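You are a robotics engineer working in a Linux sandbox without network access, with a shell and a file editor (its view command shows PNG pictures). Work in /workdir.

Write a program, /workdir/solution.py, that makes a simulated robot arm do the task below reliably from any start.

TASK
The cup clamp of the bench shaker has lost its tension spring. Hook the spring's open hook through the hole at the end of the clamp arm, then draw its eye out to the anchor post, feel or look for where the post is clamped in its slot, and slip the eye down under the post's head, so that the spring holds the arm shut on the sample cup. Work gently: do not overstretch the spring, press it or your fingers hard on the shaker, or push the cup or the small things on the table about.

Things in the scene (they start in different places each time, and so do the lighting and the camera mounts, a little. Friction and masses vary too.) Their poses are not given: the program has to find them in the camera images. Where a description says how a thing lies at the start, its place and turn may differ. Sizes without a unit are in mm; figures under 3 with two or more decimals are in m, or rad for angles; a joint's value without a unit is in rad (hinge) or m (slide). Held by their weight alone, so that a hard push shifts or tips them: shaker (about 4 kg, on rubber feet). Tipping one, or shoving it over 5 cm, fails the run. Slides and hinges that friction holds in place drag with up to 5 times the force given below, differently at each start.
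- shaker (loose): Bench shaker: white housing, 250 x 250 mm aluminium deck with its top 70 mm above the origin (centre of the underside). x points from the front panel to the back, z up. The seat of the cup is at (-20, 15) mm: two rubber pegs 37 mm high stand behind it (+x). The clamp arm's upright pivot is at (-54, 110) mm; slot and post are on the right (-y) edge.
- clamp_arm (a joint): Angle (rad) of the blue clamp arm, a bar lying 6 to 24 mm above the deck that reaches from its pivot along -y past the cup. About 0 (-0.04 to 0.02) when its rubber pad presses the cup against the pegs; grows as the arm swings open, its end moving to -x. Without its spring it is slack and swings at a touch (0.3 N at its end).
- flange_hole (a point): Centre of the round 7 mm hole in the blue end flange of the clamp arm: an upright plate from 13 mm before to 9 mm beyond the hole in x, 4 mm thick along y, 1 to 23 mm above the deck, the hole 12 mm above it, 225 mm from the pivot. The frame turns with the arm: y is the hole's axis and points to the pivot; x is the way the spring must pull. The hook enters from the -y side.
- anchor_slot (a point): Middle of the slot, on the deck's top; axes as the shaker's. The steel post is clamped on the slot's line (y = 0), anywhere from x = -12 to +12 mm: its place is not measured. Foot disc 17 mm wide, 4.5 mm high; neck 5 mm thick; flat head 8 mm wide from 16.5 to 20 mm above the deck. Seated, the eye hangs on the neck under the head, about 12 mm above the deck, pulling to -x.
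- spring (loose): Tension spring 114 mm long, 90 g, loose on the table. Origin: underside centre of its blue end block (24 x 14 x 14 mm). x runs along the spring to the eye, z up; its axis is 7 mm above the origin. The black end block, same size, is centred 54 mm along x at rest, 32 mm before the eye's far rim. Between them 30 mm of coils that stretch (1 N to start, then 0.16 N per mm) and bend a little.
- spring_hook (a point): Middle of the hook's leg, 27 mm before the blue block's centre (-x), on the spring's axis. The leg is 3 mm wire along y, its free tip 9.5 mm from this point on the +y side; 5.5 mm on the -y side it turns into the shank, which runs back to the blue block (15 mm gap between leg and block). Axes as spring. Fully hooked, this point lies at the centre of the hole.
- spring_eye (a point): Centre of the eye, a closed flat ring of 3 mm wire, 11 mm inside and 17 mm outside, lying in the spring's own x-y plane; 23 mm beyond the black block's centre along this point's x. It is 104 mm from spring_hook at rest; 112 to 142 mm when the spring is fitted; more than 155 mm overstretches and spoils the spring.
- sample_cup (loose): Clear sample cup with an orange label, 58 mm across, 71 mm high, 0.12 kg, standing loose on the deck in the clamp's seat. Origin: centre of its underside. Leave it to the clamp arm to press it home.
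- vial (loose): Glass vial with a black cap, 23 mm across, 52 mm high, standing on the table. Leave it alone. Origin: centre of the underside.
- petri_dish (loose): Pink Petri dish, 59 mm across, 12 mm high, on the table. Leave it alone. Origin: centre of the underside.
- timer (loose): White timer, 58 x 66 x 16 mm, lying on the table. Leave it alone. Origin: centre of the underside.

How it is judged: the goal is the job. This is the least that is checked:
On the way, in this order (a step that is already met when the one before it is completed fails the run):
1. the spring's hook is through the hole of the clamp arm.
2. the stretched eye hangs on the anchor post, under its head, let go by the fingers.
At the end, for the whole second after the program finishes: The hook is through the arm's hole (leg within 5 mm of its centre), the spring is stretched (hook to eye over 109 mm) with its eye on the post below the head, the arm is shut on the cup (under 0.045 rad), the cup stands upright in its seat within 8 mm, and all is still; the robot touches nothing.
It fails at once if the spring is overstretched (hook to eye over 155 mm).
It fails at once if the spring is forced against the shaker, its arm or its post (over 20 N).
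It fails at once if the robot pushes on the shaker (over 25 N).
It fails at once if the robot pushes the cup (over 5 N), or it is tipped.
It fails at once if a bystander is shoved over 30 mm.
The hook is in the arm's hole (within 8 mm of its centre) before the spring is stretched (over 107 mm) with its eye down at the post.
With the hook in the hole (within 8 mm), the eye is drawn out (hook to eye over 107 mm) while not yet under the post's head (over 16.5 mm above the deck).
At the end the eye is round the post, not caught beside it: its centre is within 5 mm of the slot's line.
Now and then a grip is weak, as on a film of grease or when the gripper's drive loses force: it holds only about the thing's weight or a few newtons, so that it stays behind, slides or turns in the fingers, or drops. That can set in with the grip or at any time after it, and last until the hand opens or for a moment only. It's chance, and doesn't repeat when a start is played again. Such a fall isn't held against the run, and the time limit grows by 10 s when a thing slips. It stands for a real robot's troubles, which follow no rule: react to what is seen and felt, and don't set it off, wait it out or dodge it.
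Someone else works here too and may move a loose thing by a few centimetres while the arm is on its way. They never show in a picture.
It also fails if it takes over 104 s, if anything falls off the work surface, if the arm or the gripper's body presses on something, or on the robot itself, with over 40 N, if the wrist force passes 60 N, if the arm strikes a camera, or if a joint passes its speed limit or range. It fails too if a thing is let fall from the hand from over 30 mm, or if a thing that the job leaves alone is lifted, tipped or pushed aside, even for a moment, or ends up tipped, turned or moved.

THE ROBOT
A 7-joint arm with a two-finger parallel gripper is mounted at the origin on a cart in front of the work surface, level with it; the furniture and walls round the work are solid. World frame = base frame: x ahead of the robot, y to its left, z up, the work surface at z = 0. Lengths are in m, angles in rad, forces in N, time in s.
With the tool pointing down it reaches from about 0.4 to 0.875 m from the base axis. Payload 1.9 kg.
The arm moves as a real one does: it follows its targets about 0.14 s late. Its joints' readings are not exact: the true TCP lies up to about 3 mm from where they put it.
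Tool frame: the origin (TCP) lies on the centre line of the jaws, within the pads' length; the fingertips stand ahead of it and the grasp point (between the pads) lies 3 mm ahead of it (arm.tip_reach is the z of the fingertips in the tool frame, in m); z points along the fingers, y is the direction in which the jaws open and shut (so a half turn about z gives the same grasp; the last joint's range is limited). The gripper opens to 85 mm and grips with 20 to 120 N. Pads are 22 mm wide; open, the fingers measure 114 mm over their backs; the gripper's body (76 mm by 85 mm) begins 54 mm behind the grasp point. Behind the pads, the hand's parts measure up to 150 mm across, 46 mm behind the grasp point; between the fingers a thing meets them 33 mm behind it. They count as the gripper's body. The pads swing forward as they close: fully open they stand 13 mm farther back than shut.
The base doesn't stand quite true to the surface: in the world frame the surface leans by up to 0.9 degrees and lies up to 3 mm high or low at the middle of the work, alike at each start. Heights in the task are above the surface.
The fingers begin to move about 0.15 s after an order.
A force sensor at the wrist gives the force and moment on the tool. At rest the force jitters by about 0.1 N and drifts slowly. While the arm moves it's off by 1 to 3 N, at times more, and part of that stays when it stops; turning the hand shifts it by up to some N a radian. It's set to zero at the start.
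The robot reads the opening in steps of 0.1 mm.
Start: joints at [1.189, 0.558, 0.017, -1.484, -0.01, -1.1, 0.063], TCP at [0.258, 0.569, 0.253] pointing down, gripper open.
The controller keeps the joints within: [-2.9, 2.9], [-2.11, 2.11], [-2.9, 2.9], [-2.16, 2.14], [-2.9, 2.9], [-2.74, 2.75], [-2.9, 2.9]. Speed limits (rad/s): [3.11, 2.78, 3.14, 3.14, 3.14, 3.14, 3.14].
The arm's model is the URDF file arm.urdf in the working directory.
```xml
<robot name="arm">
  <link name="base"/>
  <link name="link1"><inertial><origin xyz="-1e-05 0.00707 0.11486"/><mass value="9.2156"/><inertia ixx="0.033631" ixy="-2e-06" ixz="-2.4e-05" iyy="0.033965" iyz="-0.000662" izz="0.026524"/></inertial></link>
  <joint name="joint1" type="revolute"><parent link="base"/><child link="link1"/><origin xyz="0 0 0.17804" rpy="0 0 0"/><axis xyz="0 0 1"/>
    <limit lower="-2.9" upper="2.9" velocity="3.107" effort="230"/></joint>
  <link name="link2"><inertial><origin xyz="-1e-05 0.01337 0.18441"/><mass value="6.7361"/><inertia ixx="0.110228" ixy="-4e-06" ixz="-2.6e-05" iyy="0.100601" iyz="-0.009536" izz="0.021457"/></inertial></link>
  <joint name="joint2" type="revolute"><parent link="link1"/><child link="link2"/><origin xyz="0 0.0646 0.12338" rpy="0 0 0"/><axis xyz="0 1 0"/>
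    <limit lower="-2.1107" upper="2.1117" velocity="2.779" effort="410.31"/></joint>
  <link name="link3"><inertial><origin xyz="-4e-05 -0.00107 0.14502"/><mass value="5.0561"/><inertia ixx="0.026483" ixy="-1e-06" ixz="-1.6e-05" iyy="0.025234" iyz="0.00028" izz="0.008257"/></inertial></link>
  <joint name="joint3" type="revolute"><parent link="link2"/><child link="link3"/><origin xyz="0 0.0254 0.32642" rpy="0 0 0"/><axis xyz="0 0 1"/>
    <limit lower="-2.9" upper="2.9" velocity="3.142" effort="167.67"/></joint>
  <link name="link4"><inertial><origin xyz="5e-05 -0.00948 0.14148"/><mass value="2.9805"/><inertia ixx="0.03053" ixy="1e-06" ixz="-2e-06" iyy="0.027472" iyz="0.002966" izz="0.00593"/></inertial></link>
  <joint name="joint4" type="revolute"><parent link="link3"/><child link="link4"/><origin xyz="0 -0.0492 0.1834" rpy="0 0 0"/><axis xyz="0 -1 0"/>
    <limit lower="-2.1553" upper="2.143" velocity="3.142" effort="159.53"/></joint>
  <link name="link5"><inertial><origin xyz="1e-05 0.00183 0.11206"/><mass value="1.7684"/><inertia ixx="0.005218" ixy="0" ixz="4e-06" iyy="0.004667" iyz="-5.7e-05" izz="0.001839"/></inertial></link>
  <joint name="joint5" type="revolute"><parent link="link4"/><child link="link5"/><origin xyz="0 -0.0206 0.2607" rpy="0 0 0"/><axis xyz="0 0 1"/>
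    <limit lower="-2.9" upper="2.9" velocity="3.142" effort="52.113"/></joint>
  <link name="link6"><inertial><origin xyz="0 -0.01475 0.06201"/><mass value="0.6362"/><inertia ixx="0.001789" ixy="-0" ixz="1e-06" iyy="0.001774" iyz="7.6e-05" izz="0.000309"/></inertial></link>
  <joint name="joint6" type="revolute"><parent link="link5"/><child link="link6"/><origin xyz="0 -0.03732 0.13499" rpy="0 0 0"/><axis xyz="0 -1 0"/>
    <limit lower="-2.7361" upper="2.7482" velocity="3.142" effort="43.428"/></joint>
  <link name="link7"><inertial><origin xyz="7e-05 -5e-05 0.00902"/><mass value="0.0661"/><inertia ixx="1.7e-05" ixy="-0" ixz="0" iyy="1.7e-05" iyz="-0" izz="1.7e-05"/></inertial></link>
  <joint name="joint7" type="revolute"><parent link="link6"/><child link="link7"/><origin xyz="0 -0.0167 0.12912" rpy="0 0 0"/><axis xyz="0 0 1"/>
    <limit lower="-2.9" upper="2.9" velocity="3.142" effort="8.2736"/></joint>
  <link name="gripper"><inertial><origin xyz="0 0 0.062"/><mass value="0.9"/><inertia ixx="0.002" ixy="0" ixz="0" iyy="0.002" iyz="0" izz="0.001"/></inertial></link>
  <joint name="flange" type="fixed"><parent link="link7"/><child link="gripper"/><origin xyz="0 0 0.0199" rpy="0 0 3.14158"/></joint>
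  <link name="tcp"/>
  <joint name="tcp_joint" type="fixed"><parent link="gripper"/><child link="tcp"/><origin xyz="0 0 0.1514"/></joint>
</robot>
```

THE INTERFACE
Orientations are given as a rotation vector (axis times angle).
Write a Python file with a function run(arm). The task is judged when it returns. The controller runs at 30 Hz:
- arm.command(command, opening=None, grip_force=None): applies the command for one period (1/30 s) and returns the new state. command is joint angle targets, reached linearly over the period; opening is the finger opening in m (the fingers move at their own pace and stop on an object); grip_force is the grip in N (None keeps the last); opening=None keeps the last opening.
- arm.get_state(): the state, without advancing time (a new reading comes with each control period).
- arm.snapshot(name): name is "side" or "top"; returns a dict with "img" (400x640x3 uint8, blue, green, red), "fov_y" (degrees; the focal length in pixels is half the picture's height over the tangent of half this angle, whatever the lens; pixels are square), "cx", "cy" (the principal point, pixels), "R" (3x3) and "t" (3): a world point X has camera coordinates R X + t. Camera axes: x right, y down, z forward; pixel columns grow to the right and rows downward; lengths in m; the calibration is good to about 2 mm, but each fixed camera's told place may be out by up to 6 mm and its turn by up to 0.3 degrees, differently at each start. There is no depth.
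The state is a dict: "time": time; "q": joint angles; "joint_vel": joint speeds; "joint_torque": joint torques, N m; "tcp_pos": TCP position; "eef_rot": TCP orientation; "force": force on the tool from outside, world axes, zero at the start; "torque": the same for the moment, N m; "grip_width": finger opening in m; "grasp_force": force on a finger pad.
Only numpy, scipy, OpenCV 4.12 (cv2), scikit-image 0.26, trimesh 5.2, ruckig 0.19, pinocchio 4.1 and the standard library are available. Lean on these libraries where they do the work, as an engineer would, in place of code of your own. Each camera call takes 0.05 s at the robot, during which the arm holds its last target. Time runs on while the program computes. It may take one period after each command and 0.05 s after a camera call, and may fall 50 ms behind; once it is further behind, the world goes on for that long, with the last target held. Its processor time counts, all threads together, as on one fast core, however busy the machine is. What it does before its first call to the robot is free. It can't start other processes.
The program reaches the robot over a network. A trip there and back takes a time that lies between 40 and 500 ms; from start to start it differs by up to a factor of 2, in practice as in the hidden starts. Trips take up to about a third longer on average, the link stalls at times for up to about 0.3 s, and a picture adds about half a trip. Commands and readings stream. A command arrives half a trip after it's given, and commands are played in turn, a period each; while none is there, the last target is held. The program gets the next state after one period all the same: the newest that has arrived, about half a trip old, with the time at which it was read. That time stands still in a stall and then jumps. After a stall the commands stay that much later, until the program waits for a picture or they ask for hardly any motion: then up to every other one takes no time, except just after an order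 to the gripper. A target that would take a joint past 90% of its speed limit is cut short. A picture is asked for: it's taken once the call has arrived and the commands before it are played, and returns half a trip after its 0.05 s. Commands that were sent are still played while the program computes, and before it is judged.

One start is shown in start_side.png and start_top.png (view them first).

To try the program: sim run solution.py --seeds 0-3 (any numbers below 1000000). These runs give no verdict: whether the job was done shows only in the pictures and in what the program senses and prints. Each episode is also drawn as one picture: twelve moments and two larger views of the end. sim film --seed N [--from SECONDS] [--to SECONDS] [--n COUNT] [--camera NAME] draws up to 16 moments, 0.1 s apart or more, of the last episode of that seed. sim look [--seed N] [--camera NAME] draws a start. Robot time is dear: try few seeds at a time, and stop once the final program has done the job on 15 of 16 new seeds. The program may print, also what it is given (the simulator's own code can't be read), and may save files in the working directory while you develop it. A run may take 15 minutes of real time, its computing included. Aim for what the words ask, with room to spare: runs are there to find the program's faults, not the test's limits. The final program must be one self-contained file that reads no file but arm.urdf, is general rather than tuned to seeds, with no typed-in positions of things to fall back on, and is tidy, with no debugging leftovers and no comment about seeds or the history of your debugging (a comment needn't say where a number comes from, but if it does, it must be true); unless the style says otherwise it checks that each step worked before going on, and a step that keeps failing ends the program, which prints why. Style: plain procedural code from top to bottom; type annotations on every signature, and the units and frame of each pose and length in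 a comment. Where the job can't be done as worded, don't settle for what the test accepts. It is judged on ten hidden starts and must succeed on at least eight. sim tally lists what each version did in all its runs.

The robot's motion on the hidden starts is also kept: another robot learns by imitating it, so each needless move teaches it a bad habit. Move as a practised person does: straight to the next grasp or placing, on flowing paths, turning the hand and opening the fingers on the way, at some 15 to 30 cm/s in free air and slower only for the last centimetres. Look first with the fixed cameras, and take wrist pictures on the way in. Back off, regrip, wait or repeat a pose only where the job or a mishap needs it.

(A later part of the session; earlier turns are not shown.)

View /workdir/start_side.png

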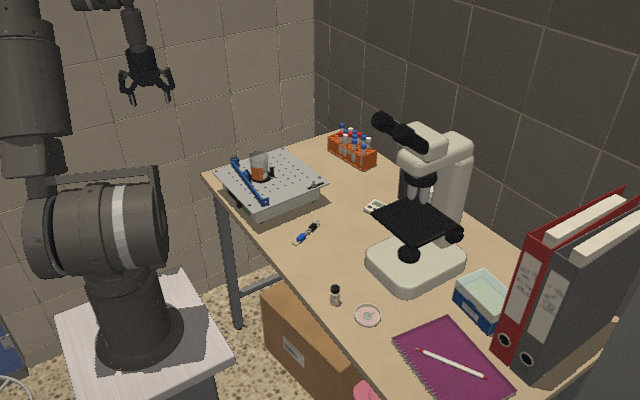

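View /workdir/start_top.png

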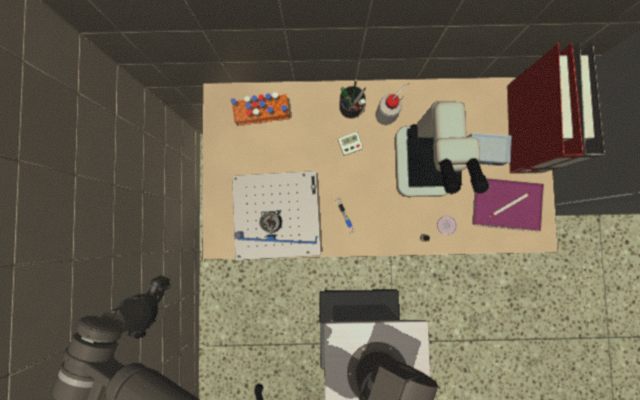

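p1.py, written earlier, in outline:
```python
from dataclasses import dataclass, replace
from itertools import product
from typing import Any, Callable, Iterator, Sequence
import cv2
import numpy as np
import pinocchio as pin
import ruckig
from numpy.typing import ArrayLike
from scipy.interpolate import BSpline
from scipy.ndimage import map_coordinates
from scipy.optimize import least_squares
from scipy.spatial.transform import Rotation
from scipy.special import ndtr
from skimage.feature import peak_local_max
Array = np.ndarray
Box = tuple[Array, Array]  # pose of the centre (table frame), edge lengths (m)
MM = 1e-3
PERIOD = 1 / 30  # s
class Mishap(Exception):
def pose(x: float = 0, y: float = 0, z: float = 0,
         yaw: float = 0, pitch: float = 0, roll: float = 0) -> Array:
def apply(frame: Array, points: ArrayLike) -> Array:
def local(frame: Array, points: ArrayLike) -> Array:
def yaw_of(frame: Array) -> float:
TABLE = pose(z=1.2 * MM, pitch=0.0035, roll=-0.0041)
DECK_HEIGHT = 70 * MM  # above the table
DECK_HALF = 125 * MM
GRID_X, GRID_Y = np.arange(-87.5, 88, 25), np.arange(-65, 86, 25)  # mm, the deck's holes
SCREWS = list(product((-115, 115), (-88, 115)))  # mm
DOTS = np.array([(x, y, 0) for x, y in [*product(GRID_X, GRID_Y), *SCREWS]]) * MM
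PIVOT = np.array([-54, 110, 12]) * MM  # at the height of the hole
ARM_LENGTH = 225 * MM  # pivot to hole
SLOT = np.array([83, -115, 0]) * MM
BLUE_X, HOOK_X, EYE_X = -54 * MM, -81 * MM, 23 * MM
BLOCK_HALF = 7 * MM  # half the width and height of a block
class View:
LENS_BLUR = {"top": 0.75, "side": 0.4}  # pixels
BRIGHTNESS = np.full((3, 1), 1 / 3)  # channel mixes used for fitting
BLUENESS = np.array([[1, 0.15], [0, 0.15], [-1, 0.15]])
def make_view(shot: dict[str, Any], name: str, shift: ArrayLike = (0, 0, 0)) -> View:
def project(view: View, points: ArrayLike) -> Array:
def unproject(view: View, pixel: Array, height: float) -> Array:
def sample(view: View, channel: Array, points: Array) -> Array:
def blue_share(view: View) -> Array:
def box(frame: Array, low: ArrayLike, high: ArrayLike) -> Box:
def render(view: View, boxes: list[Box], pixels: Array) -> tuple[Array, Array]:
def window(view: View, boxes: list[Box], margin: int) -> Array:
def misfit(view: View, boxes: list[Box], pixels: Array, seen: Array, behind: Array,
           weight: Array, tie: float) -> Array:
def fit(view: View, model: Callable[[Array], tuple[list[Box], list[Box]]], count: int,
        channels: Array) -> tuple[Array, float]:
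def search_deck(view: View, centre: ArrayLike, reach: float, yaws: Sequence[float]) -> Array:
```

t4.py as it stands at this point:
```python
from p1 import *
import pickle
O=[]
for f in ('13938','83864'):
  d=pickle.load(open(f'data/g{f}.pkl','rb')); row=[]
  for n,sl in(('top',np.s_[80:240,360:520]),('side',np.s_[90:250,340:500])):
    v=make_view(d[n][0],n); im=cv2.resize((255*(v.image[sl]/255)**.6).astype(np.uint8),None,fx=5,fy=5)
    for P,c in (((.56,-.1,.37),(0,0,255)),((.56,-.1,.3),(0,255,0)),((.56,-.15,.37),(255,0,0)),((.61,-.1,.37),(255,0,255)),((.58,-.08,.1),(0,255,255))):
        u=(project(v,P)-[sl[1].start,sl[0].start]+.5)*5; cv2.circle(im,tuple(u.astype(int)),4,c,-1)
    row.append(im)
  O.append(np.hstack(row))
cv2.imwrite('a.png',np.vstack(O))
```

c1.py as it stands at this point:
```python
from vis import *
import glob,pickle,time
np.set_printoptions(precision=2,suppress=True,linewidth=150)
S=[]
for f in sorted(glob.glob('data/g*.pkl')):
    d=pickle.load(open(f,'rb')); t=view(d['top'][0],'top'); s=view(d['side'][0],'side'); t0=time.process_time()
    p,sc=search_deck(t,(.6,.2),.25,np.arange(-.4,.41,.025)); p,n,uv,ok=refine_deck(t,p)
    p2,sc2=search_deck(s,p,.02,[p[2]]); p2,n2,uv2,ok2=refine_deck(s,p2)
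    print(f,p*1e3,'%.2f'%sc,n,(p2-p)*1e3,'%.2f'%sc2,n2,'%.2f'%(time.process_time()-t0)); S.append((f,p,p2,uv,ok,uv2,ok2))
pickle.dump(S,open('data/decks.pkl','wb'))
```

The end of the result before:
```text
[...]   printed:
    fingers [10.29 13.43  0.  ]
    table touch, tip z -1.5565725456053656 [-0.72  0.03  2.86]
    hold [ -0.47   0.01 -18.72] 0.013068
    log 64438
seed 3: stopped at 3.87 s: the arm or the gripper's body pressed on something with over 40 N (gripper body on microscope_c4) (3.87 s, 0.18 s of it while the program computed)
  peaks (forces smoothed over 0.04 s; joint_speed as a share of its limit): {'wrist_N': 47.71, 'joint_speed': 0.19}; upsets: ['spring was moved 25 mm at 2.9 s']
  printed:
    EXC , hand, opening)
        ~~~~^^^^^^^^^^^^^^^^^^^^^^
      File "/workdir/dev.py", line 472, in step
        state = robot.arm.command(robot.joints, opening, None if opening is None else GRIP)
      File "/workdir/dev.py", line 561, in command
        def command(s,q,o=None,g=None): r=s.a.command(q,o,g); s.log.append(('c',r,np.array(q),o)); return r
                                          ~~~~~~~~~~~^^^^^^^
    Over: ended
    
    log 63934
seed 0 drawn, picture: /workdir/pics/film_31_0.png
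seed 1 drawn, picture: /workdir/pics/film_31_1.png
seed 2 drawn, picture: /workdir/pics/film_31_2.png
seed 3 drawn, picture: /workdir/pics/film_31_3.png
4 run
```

```bash
cd /workdir; cat > t5.py <<'E'
import pickle,sys
exec(open('p1.py').read()+open('p2.py').read())
np.set_printoptions(precision=2,suppress=True,linewidth=200)
for k in ('50297','63934'):
    L=[e for e in pickle.load(open(f'data/e3_{k}.pkl','rb')) if e[0]=='c']
    for e in L[-14::2]:
        s=e[1]; H=hand_pose(s); pin.framesForwardKinematics(MODEL,MODEL_DATA,e[2]); print(k,'%.2f'%s['time'],H[:3,3]*1e3,'%.2f'%yaw_of(H),s['force'],s['torque'],'cmd',MODEL_DATA.oMf[TCP].translation*1e3)
E
python t5.py
```

View /workdir/pics/film_31_3.png

View /workdir/pics/film_31_1.png

```text
50297 16.61 [612.76 -31.25  48.88] -0.42 [-1.76  0.37 -0.97] [ 0.01  0.01 -0.02] cmd [612.9  -31.63  52.56]
50297 16.68 [612.76 -31.26  48.88] -0.42 [-1.78  0.35 -1.05] [ 0.01 -0.01 -0.  ] cmd [612.86 -31.53  57.35]
50297 16.74 [612.76 -31.25  48.88] -0.42 [-1.67  0.4  -0.94] [ 0.01 -0.01 -0.02] cmd [612.73 -31.28  64.13]
50297 16.78 [612.76 -31.25  48.88] -0.42 [-1.82  0.34 -0.98] [ 0.01 -0.02 -0.02] cmd [612.43 -30.75  72.88]
50297 16.88 [612.09 -31.26  49.33] -0.42 [-1.72  0.7  -1.45] [-0.   -0.    0.01] cmd [611.78 -29.7   83.51]
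50297 16.94 [611.59 -31.27  51.16] -0.42 [-1.4   0.45 -0.74] [ 0.01 -0.02 -0.  ] cmd [610.57 -27.82  95.44]
50297 17.00 [611.7  -31.3   54.55] -0.42 [-1.64  0.45 -1.07] [-0.01 -0.04 -0.02] cmd [608.48 -24.65 107.74]
63934 3.33 [498.59  71.17 193.75] 0.07 [ 0.49 -1.51  0.75] [ 0.    0.02 -0.  ] cmd [543.38  -6.22 143.5 ]
63934 3.40 [507.67  53.39 185.85] 0.03 [-1.07 -1.15 -0.51] [-0.02 -0.   -0.03] cmd [549.05 -17.76 130.01]
63934 3.45 [513.6   41.76 179.93] 0.01 [-1.44  0.06 -0.39] [-0.01  0.01  0.  ] cmd [553.32 -26.5  116.01]
63934 3.52 [522.29  24.77 169.89] -0.03 [-0.46  0.16 -0.26] [-0.01  0.    0.  ] cmd [556.07 -32.16 102.79]
63934 3.59 [529.7   10.37 159.57] -0.06 [-0.4  -0.26  1.09] [-0.01 -0.02 -0.01] cmd [557.56 -35.27  91.46]
63934 3.67 [537.27  -4.49 146.16] -0.09 [ 0.58 -1.25  0.68] [-0.04 -0.01 -0.01] cmd [558.22 -36.69  82.61]
63934 3.73 [542.84 -15.74 132.85] -0.12 [ 0.4  -1.32  1.14] [-0.03  0.   -0.01] cmd [558.43 -37.2   76.53]
```

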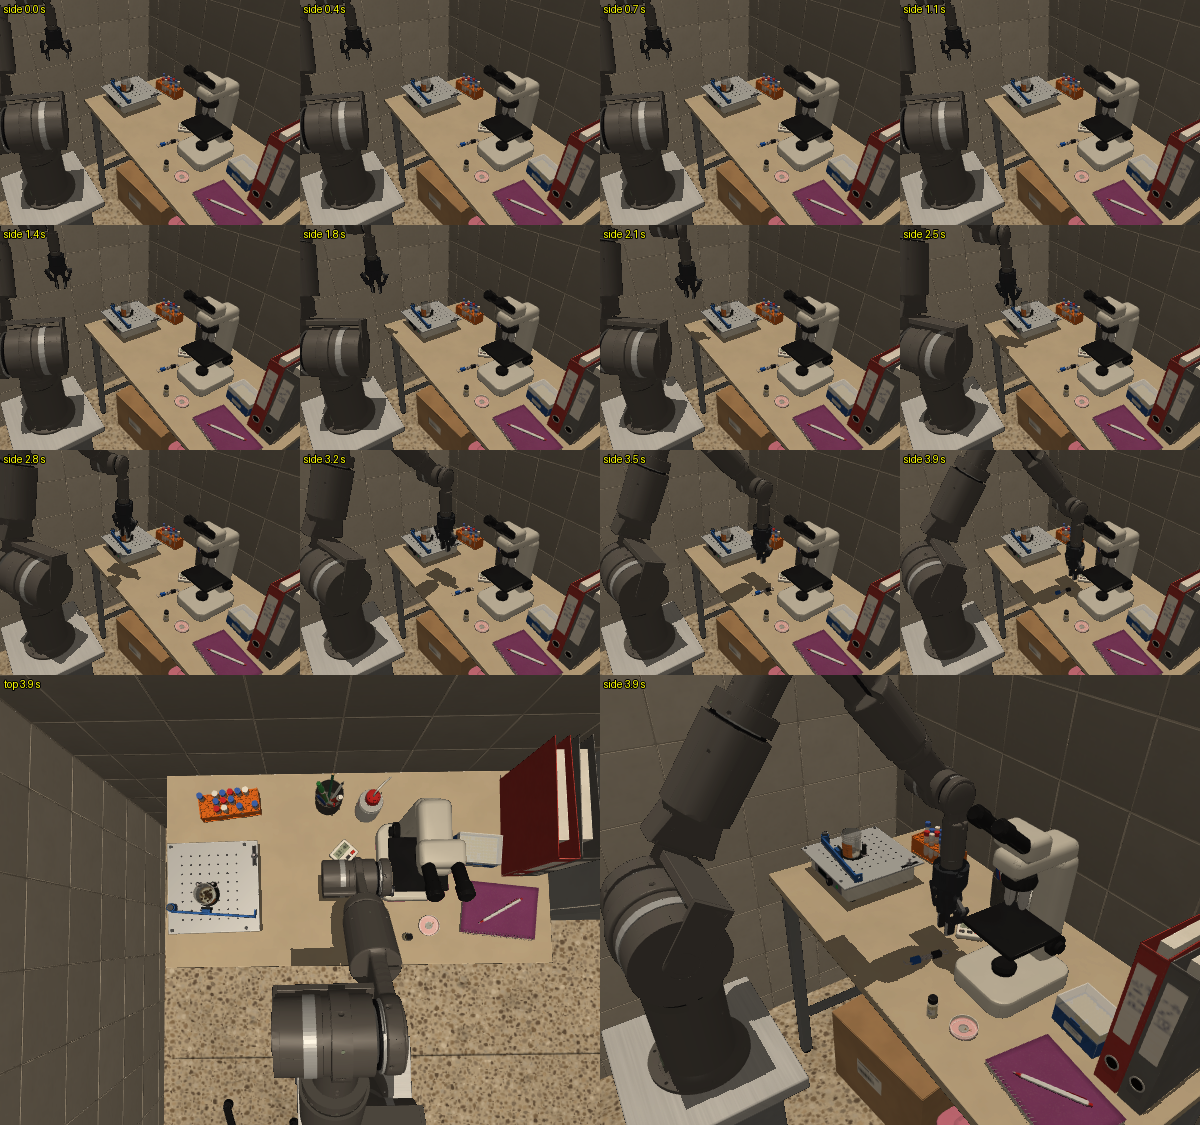

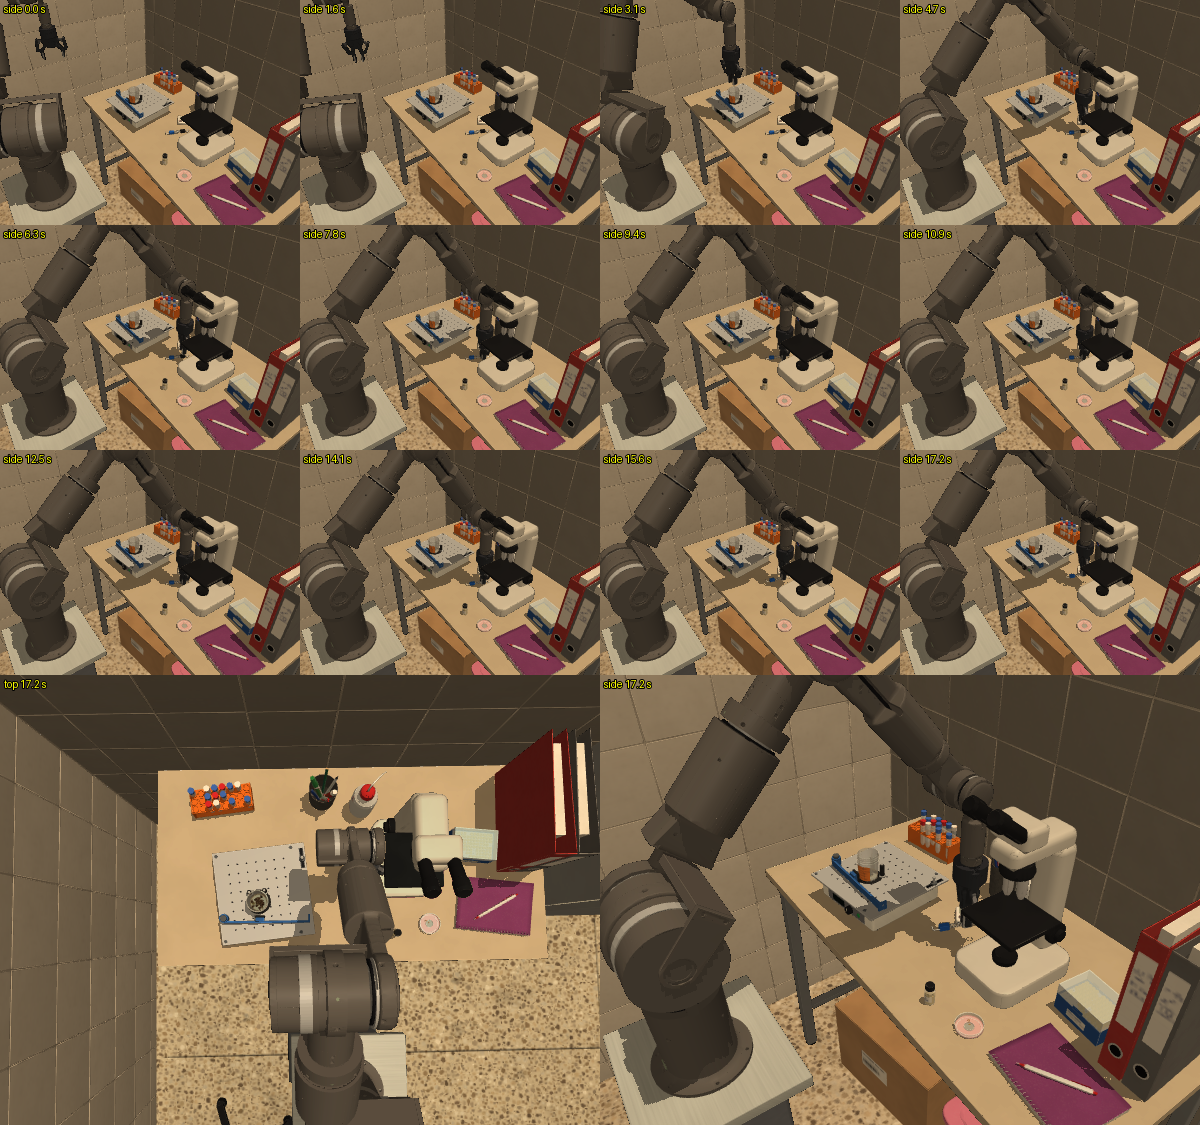

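```bash
cd /workdir; export OMP_NUM_THREADS=1 OPENBLAS_NUM_THREADS=1; cat > t4.py <<'E'
from p1 import *
import pickle,glob,dbg,p1
np.set_printoptions(precision=2,suppress=True,linewidth=200)
O=[]
for f in sorted(glob.glob('data/g*.pkl')):
    d=pickle.load(open(f,'rb')); t=make_view(d['top'][0],'top'); g=t.image.mean(2)
    lev=np.percentile(g,[2,75]); m=((g<lev[0]+.25*(lev[1]-lev[0]))&(blue_share(t)>-.12)).astype(np.uint8); m=cv2.morphologyEx(m,cv2.MORPH_OPEN,np.ones((11,11)))
    P=np.array([unproject(t,p,.15) for p in np.argwhere(m)[::3,::-1]]); k=(P[:,0]>.4)&(P[:,0]<.72)&(P[:,1]>-.15)&(P[:,1]<.5); print(f,lev,P[k].min(0)*1e3,P[k].max(0)*1e3)
    if len(O)<4:
      for n in('top','side'):
        v=make_view(d[n][0],n); v.image=255*(v.image/255)**.6; O.append(dbg.wire(p1,v,[box(pose(),(548,-240,142),(690,-85,152))],5,12))
dbg.tile('a.png',O,2)
E
python t4.py; cat > t6.py <<'E'
import pickle,sys,dbg
exec(open('p1.py').read()+open('p2.py').read())
np.set_printoptions(precision=2,suppress=True,linewidth=200)
S=sys.modules[__name__];O=[]
for k,sh,hold in (('11795',(-.56,2.04,0),(-.72,0,-18.85)),('64438',(10.29,13.43,0),(-.47,0,-18.72)),('50297',(5.99,-.85,0),(-.48,0,-18.75))):
    L=[e for e in pickle.load(open(f'data/e3_{k}.pkl','rb')) if e[0]=='s'][3:]
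    for i,e in enumerate(L):
        v=make_view(e[1],'side',-np.array(sh)*MM); H=hand_pose(e[3]); sag=0 if i<2 else 4.5*MM
        B=H@pose(*np.array(hold)*MM)@pose(BLUE_X,0,-sag,pitch=-sag/.04); r=[]
        for ch in (BLUENESS0:=np.array([[1, 0.15], [0, 0.15], [-1, 0.15]]),np.array([[1.],[0],[-1]]),np.array([[-.25],[0],[1]]),np.eye(3)):
            BLUENESS=ch; r.append(find_blue_block(v,B))
        BLUENESS=BLUENESS0
        print(k,i,H[:3,3]*1e3,'%.2f'%yaw_of(H),*[x[:2]*1e3 for x in r],'fing',find_fingers(v,H,e[3]['grip_width'])[:2]*1e3 if i==0 else '')
        if k!='50297': O.append(dbg.wire(S,v,spring_boxes(pose(*r[0])@B@pose(.054))[2:],9,4,[box(H,(-11,-14,-22),(11,14,0))]))
dbg.tile('b.png',O,4)
E
python t6.py
```

View /workdir/a.png

View /workdir/b.png

```text
data/g0.pkl [ 48.67 157.33] [ 550.58 -149.89  150.  ] [688.08 -88.84 150.  ]
data/g02200.pkl [ 37.67 154.  ] [ 554.28 -149.84  150.  ] [689.75 -80.26 150.  ]
data/g1.pkl [ 42.33 168.33] [ 554.   -149.92  150.  ] [690.26 -87.37 150.  ]
data/g10082.pkl [ 38.   161.33] [ 546.59 -148.68  150.  ] [685.26 -85.57 150.  ]
data/g10963.pkl [ 38.   159.33] [ 556.22 -149.81  150.  ] [696.44 -87.74 150.  ]
data/g13938.pkl [ 43.67 156.67] [ 549.03 -149.88  150.  ] [686.09 -85.   150.  ]
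data/g2.pkl [ 39.33 150.67] [ 543.64 -149.99  150.  ] [644.63 -81.46 150.  ]
data/g21132.pkl [ 37.33 160.  ] [ 546.17 -149.9   150.  ] [683.9  -92.64 150.  ]
data/g3.pkl [ 41.33 155.67] [ 550.34 -149.52  150.  ] [687.25 -93.14 150.  ]
data/g35939.pkl [ 30.67 140.33] [ 551.9  -149.83  150.  ] [689.29 -87.91 150.  ]
data/g37122.pkl [ 38.33 135.33] [ 596.05 -145.45  150.  ] [683.55 -94.08 150.  ]
data/g43839.pkl [ 39. 162.] [ 547.88 -149.62  150.  ] [686.51 -90.34 150.  ]
data/g46396.pkl [ 47.33 160.  ] [ 550.67 -149.94  150.  ] [683.62 -85.77 150.  ]
data/g47034.pkl [ 40.67 165.  ] [ 545.86 -149.94  150.  ] [683.8  -92.75 150.  ]
11795 0 [484.58  -0.84  24.42] 0.04 [2.   2.46] [1.66 2.49] [2.65 2.02] [2.61 2.03] fing [-1.51 -2.05]
11795 1 [484.65  -0.87  24.47] 0.04 [ 2.48 -1.71] [ 1.88 -1.54] [ 2.41 -2.74] [ 2.13 -3.23] fing 
11795 2 [483.85  -0.9   49.19] 0.04 [2.7  0.64] [2.6  0.61] [3.09 0.81] [3.33 0.87] fing 
11795 3 [541.61  88.29 107.84] -0.28 [2.85 0.19] [ 2.58 -0.15] [3.25 0.62] [3.68 1.13] fing 
11795 4 [542.58  84.83 108.32] -0.28 [2.75 0.31] [ 2.54 -0.02] [3.05 0.55] [3.36 0.86] fing 
11795 5 [546.87  91.34 113.22] -0.23 [ 2.3  -0.41] [ 2.15 -0.7 ] [ 2.38 -0.44] [ 2.69 -0.04] fing 
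11795 6 [541.35  99.57 110.95] -0.18 [ 1.93 -0.9 ] [ 1.82 -1.1 ] [ 2.2  -0.57] [3.29 0.31] fing 
11795 7 [575.52  99.88 125.85] -0.18 [ 1.77 -1.28] [ 2.18 -0.39] [ 1.34 -2.41] [ 1.83 -2.58] fing 
11795 8 [607.5  102.54 132.82] -0.16 [ 1.64 -1.51] [ 2.16 -0.71] [ 1.22 -2.26] [ 1.27 -2.26] fing 
11795 9 [541.71  87.59 107.95] -0.28 [ 2.72 -0.3 ] [ 2.52 -0.66] [ 2.84 -0.16] [3.15 0.25] fing 
64438 0 [585.2   11.34  24.1 ] -0.10 [1.24 1.83] [1.14 1.86] [1.72 1.59] [2.63 1.51] fing [-0.85 -1.09]
64438 1 [585.3   11.33  24.16] -0.10 [ 0.74 -4.9 ] [ 0.63 -4.85] [ 1.41 -5.33] [ 1.6 -5.5] fing 
64438 2 [584.84  11.99  48.87] -0.10 [ 2.28 -3.19] [ 2.17 -3.35] [ 2.71 -2.19] [ 3.09 -2.06] fing 
64438 3 [516.72 155.96 107.52] -0.24 [ 1.9  -2.17] [ 1.88 -2.29] [ 1.77 -1.57] [ 2.12 -1.25] fing 
64438 4 [518.64 152.15 108.92] -0.24 [ 1.3  -2.19] [ 1.27 -2.28] [ 1.28 -1.57] [ 1.51 -1.36] fing 
64438 5 [522.23 159.45 112.7 ] -0.19 [ 1.9  -1.85] [ 1.84 -1.89] [ 1.79 -1.72] [ 2.26 -1.47] fing 
64438 6 [516.32 167.93 110.29] -0.14 [ 1.42 -1.86] [ 1.4  -1.89] [ 1.05 -1.95] [ 1.58 -1.53] fing 
64438 7 [550.42 168.91 125.23] -0.14 [ 2.45 -0.62] [ 2.35 -0.9 ] [2.7  0.85] [3.72 0.8 ] fing 
64438 8 [582.59 172.01 132.81] -0.12 [ 2.22 -0.6 ] [ 2.09 -0.9 ] [2.71 0.74] [3.12 0.85] fing 
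64438 9 [517.13 156.35 107.62] -0.24 [ 1.94 -1.63] [ 1.98 -1.72] [ 1.92 -1.05] [ 2.06 -0.9 ] fing 
50297 0 [613.13 -31.9   24.11] -0.42 [2.49 0.66] [2.52 0.71] [2.31 0.38] [2.24 0.32] fing [-0.  0.]
50297 1 [613.23 -31.9   24.18] -0.42 [-0.15 -6.19] [-0.16 -6.12] [-0.15 -6.4 ] [-0.36 -6.76] fing 
50297 2 [612.76 -31.25  48.88] -0.42 [ 1.08 -4.31] [ 1.03 -4.31] [ 1.01 -4.43] [ 1.22 -4.52] fing 
Traceback (most recent call last):
  File "/workdir/t4.py", line 8, in <module>
    P=np.array([unproject(t,p,.15) for p in np.argwhere(m)[::3,::-1]]); k=(P[:,0]>.4)&(P[:,0]<.72)&(P[:,1]>-.15)&(P[:,1]<.5); print(f,lev,P[k].min(0)*1e3,P[k].max(0)*1e3)
                                                                                                                                          ~~~~~~~~^^^
ValueError: zero-size array to reduction operation minimum which has no identity
```

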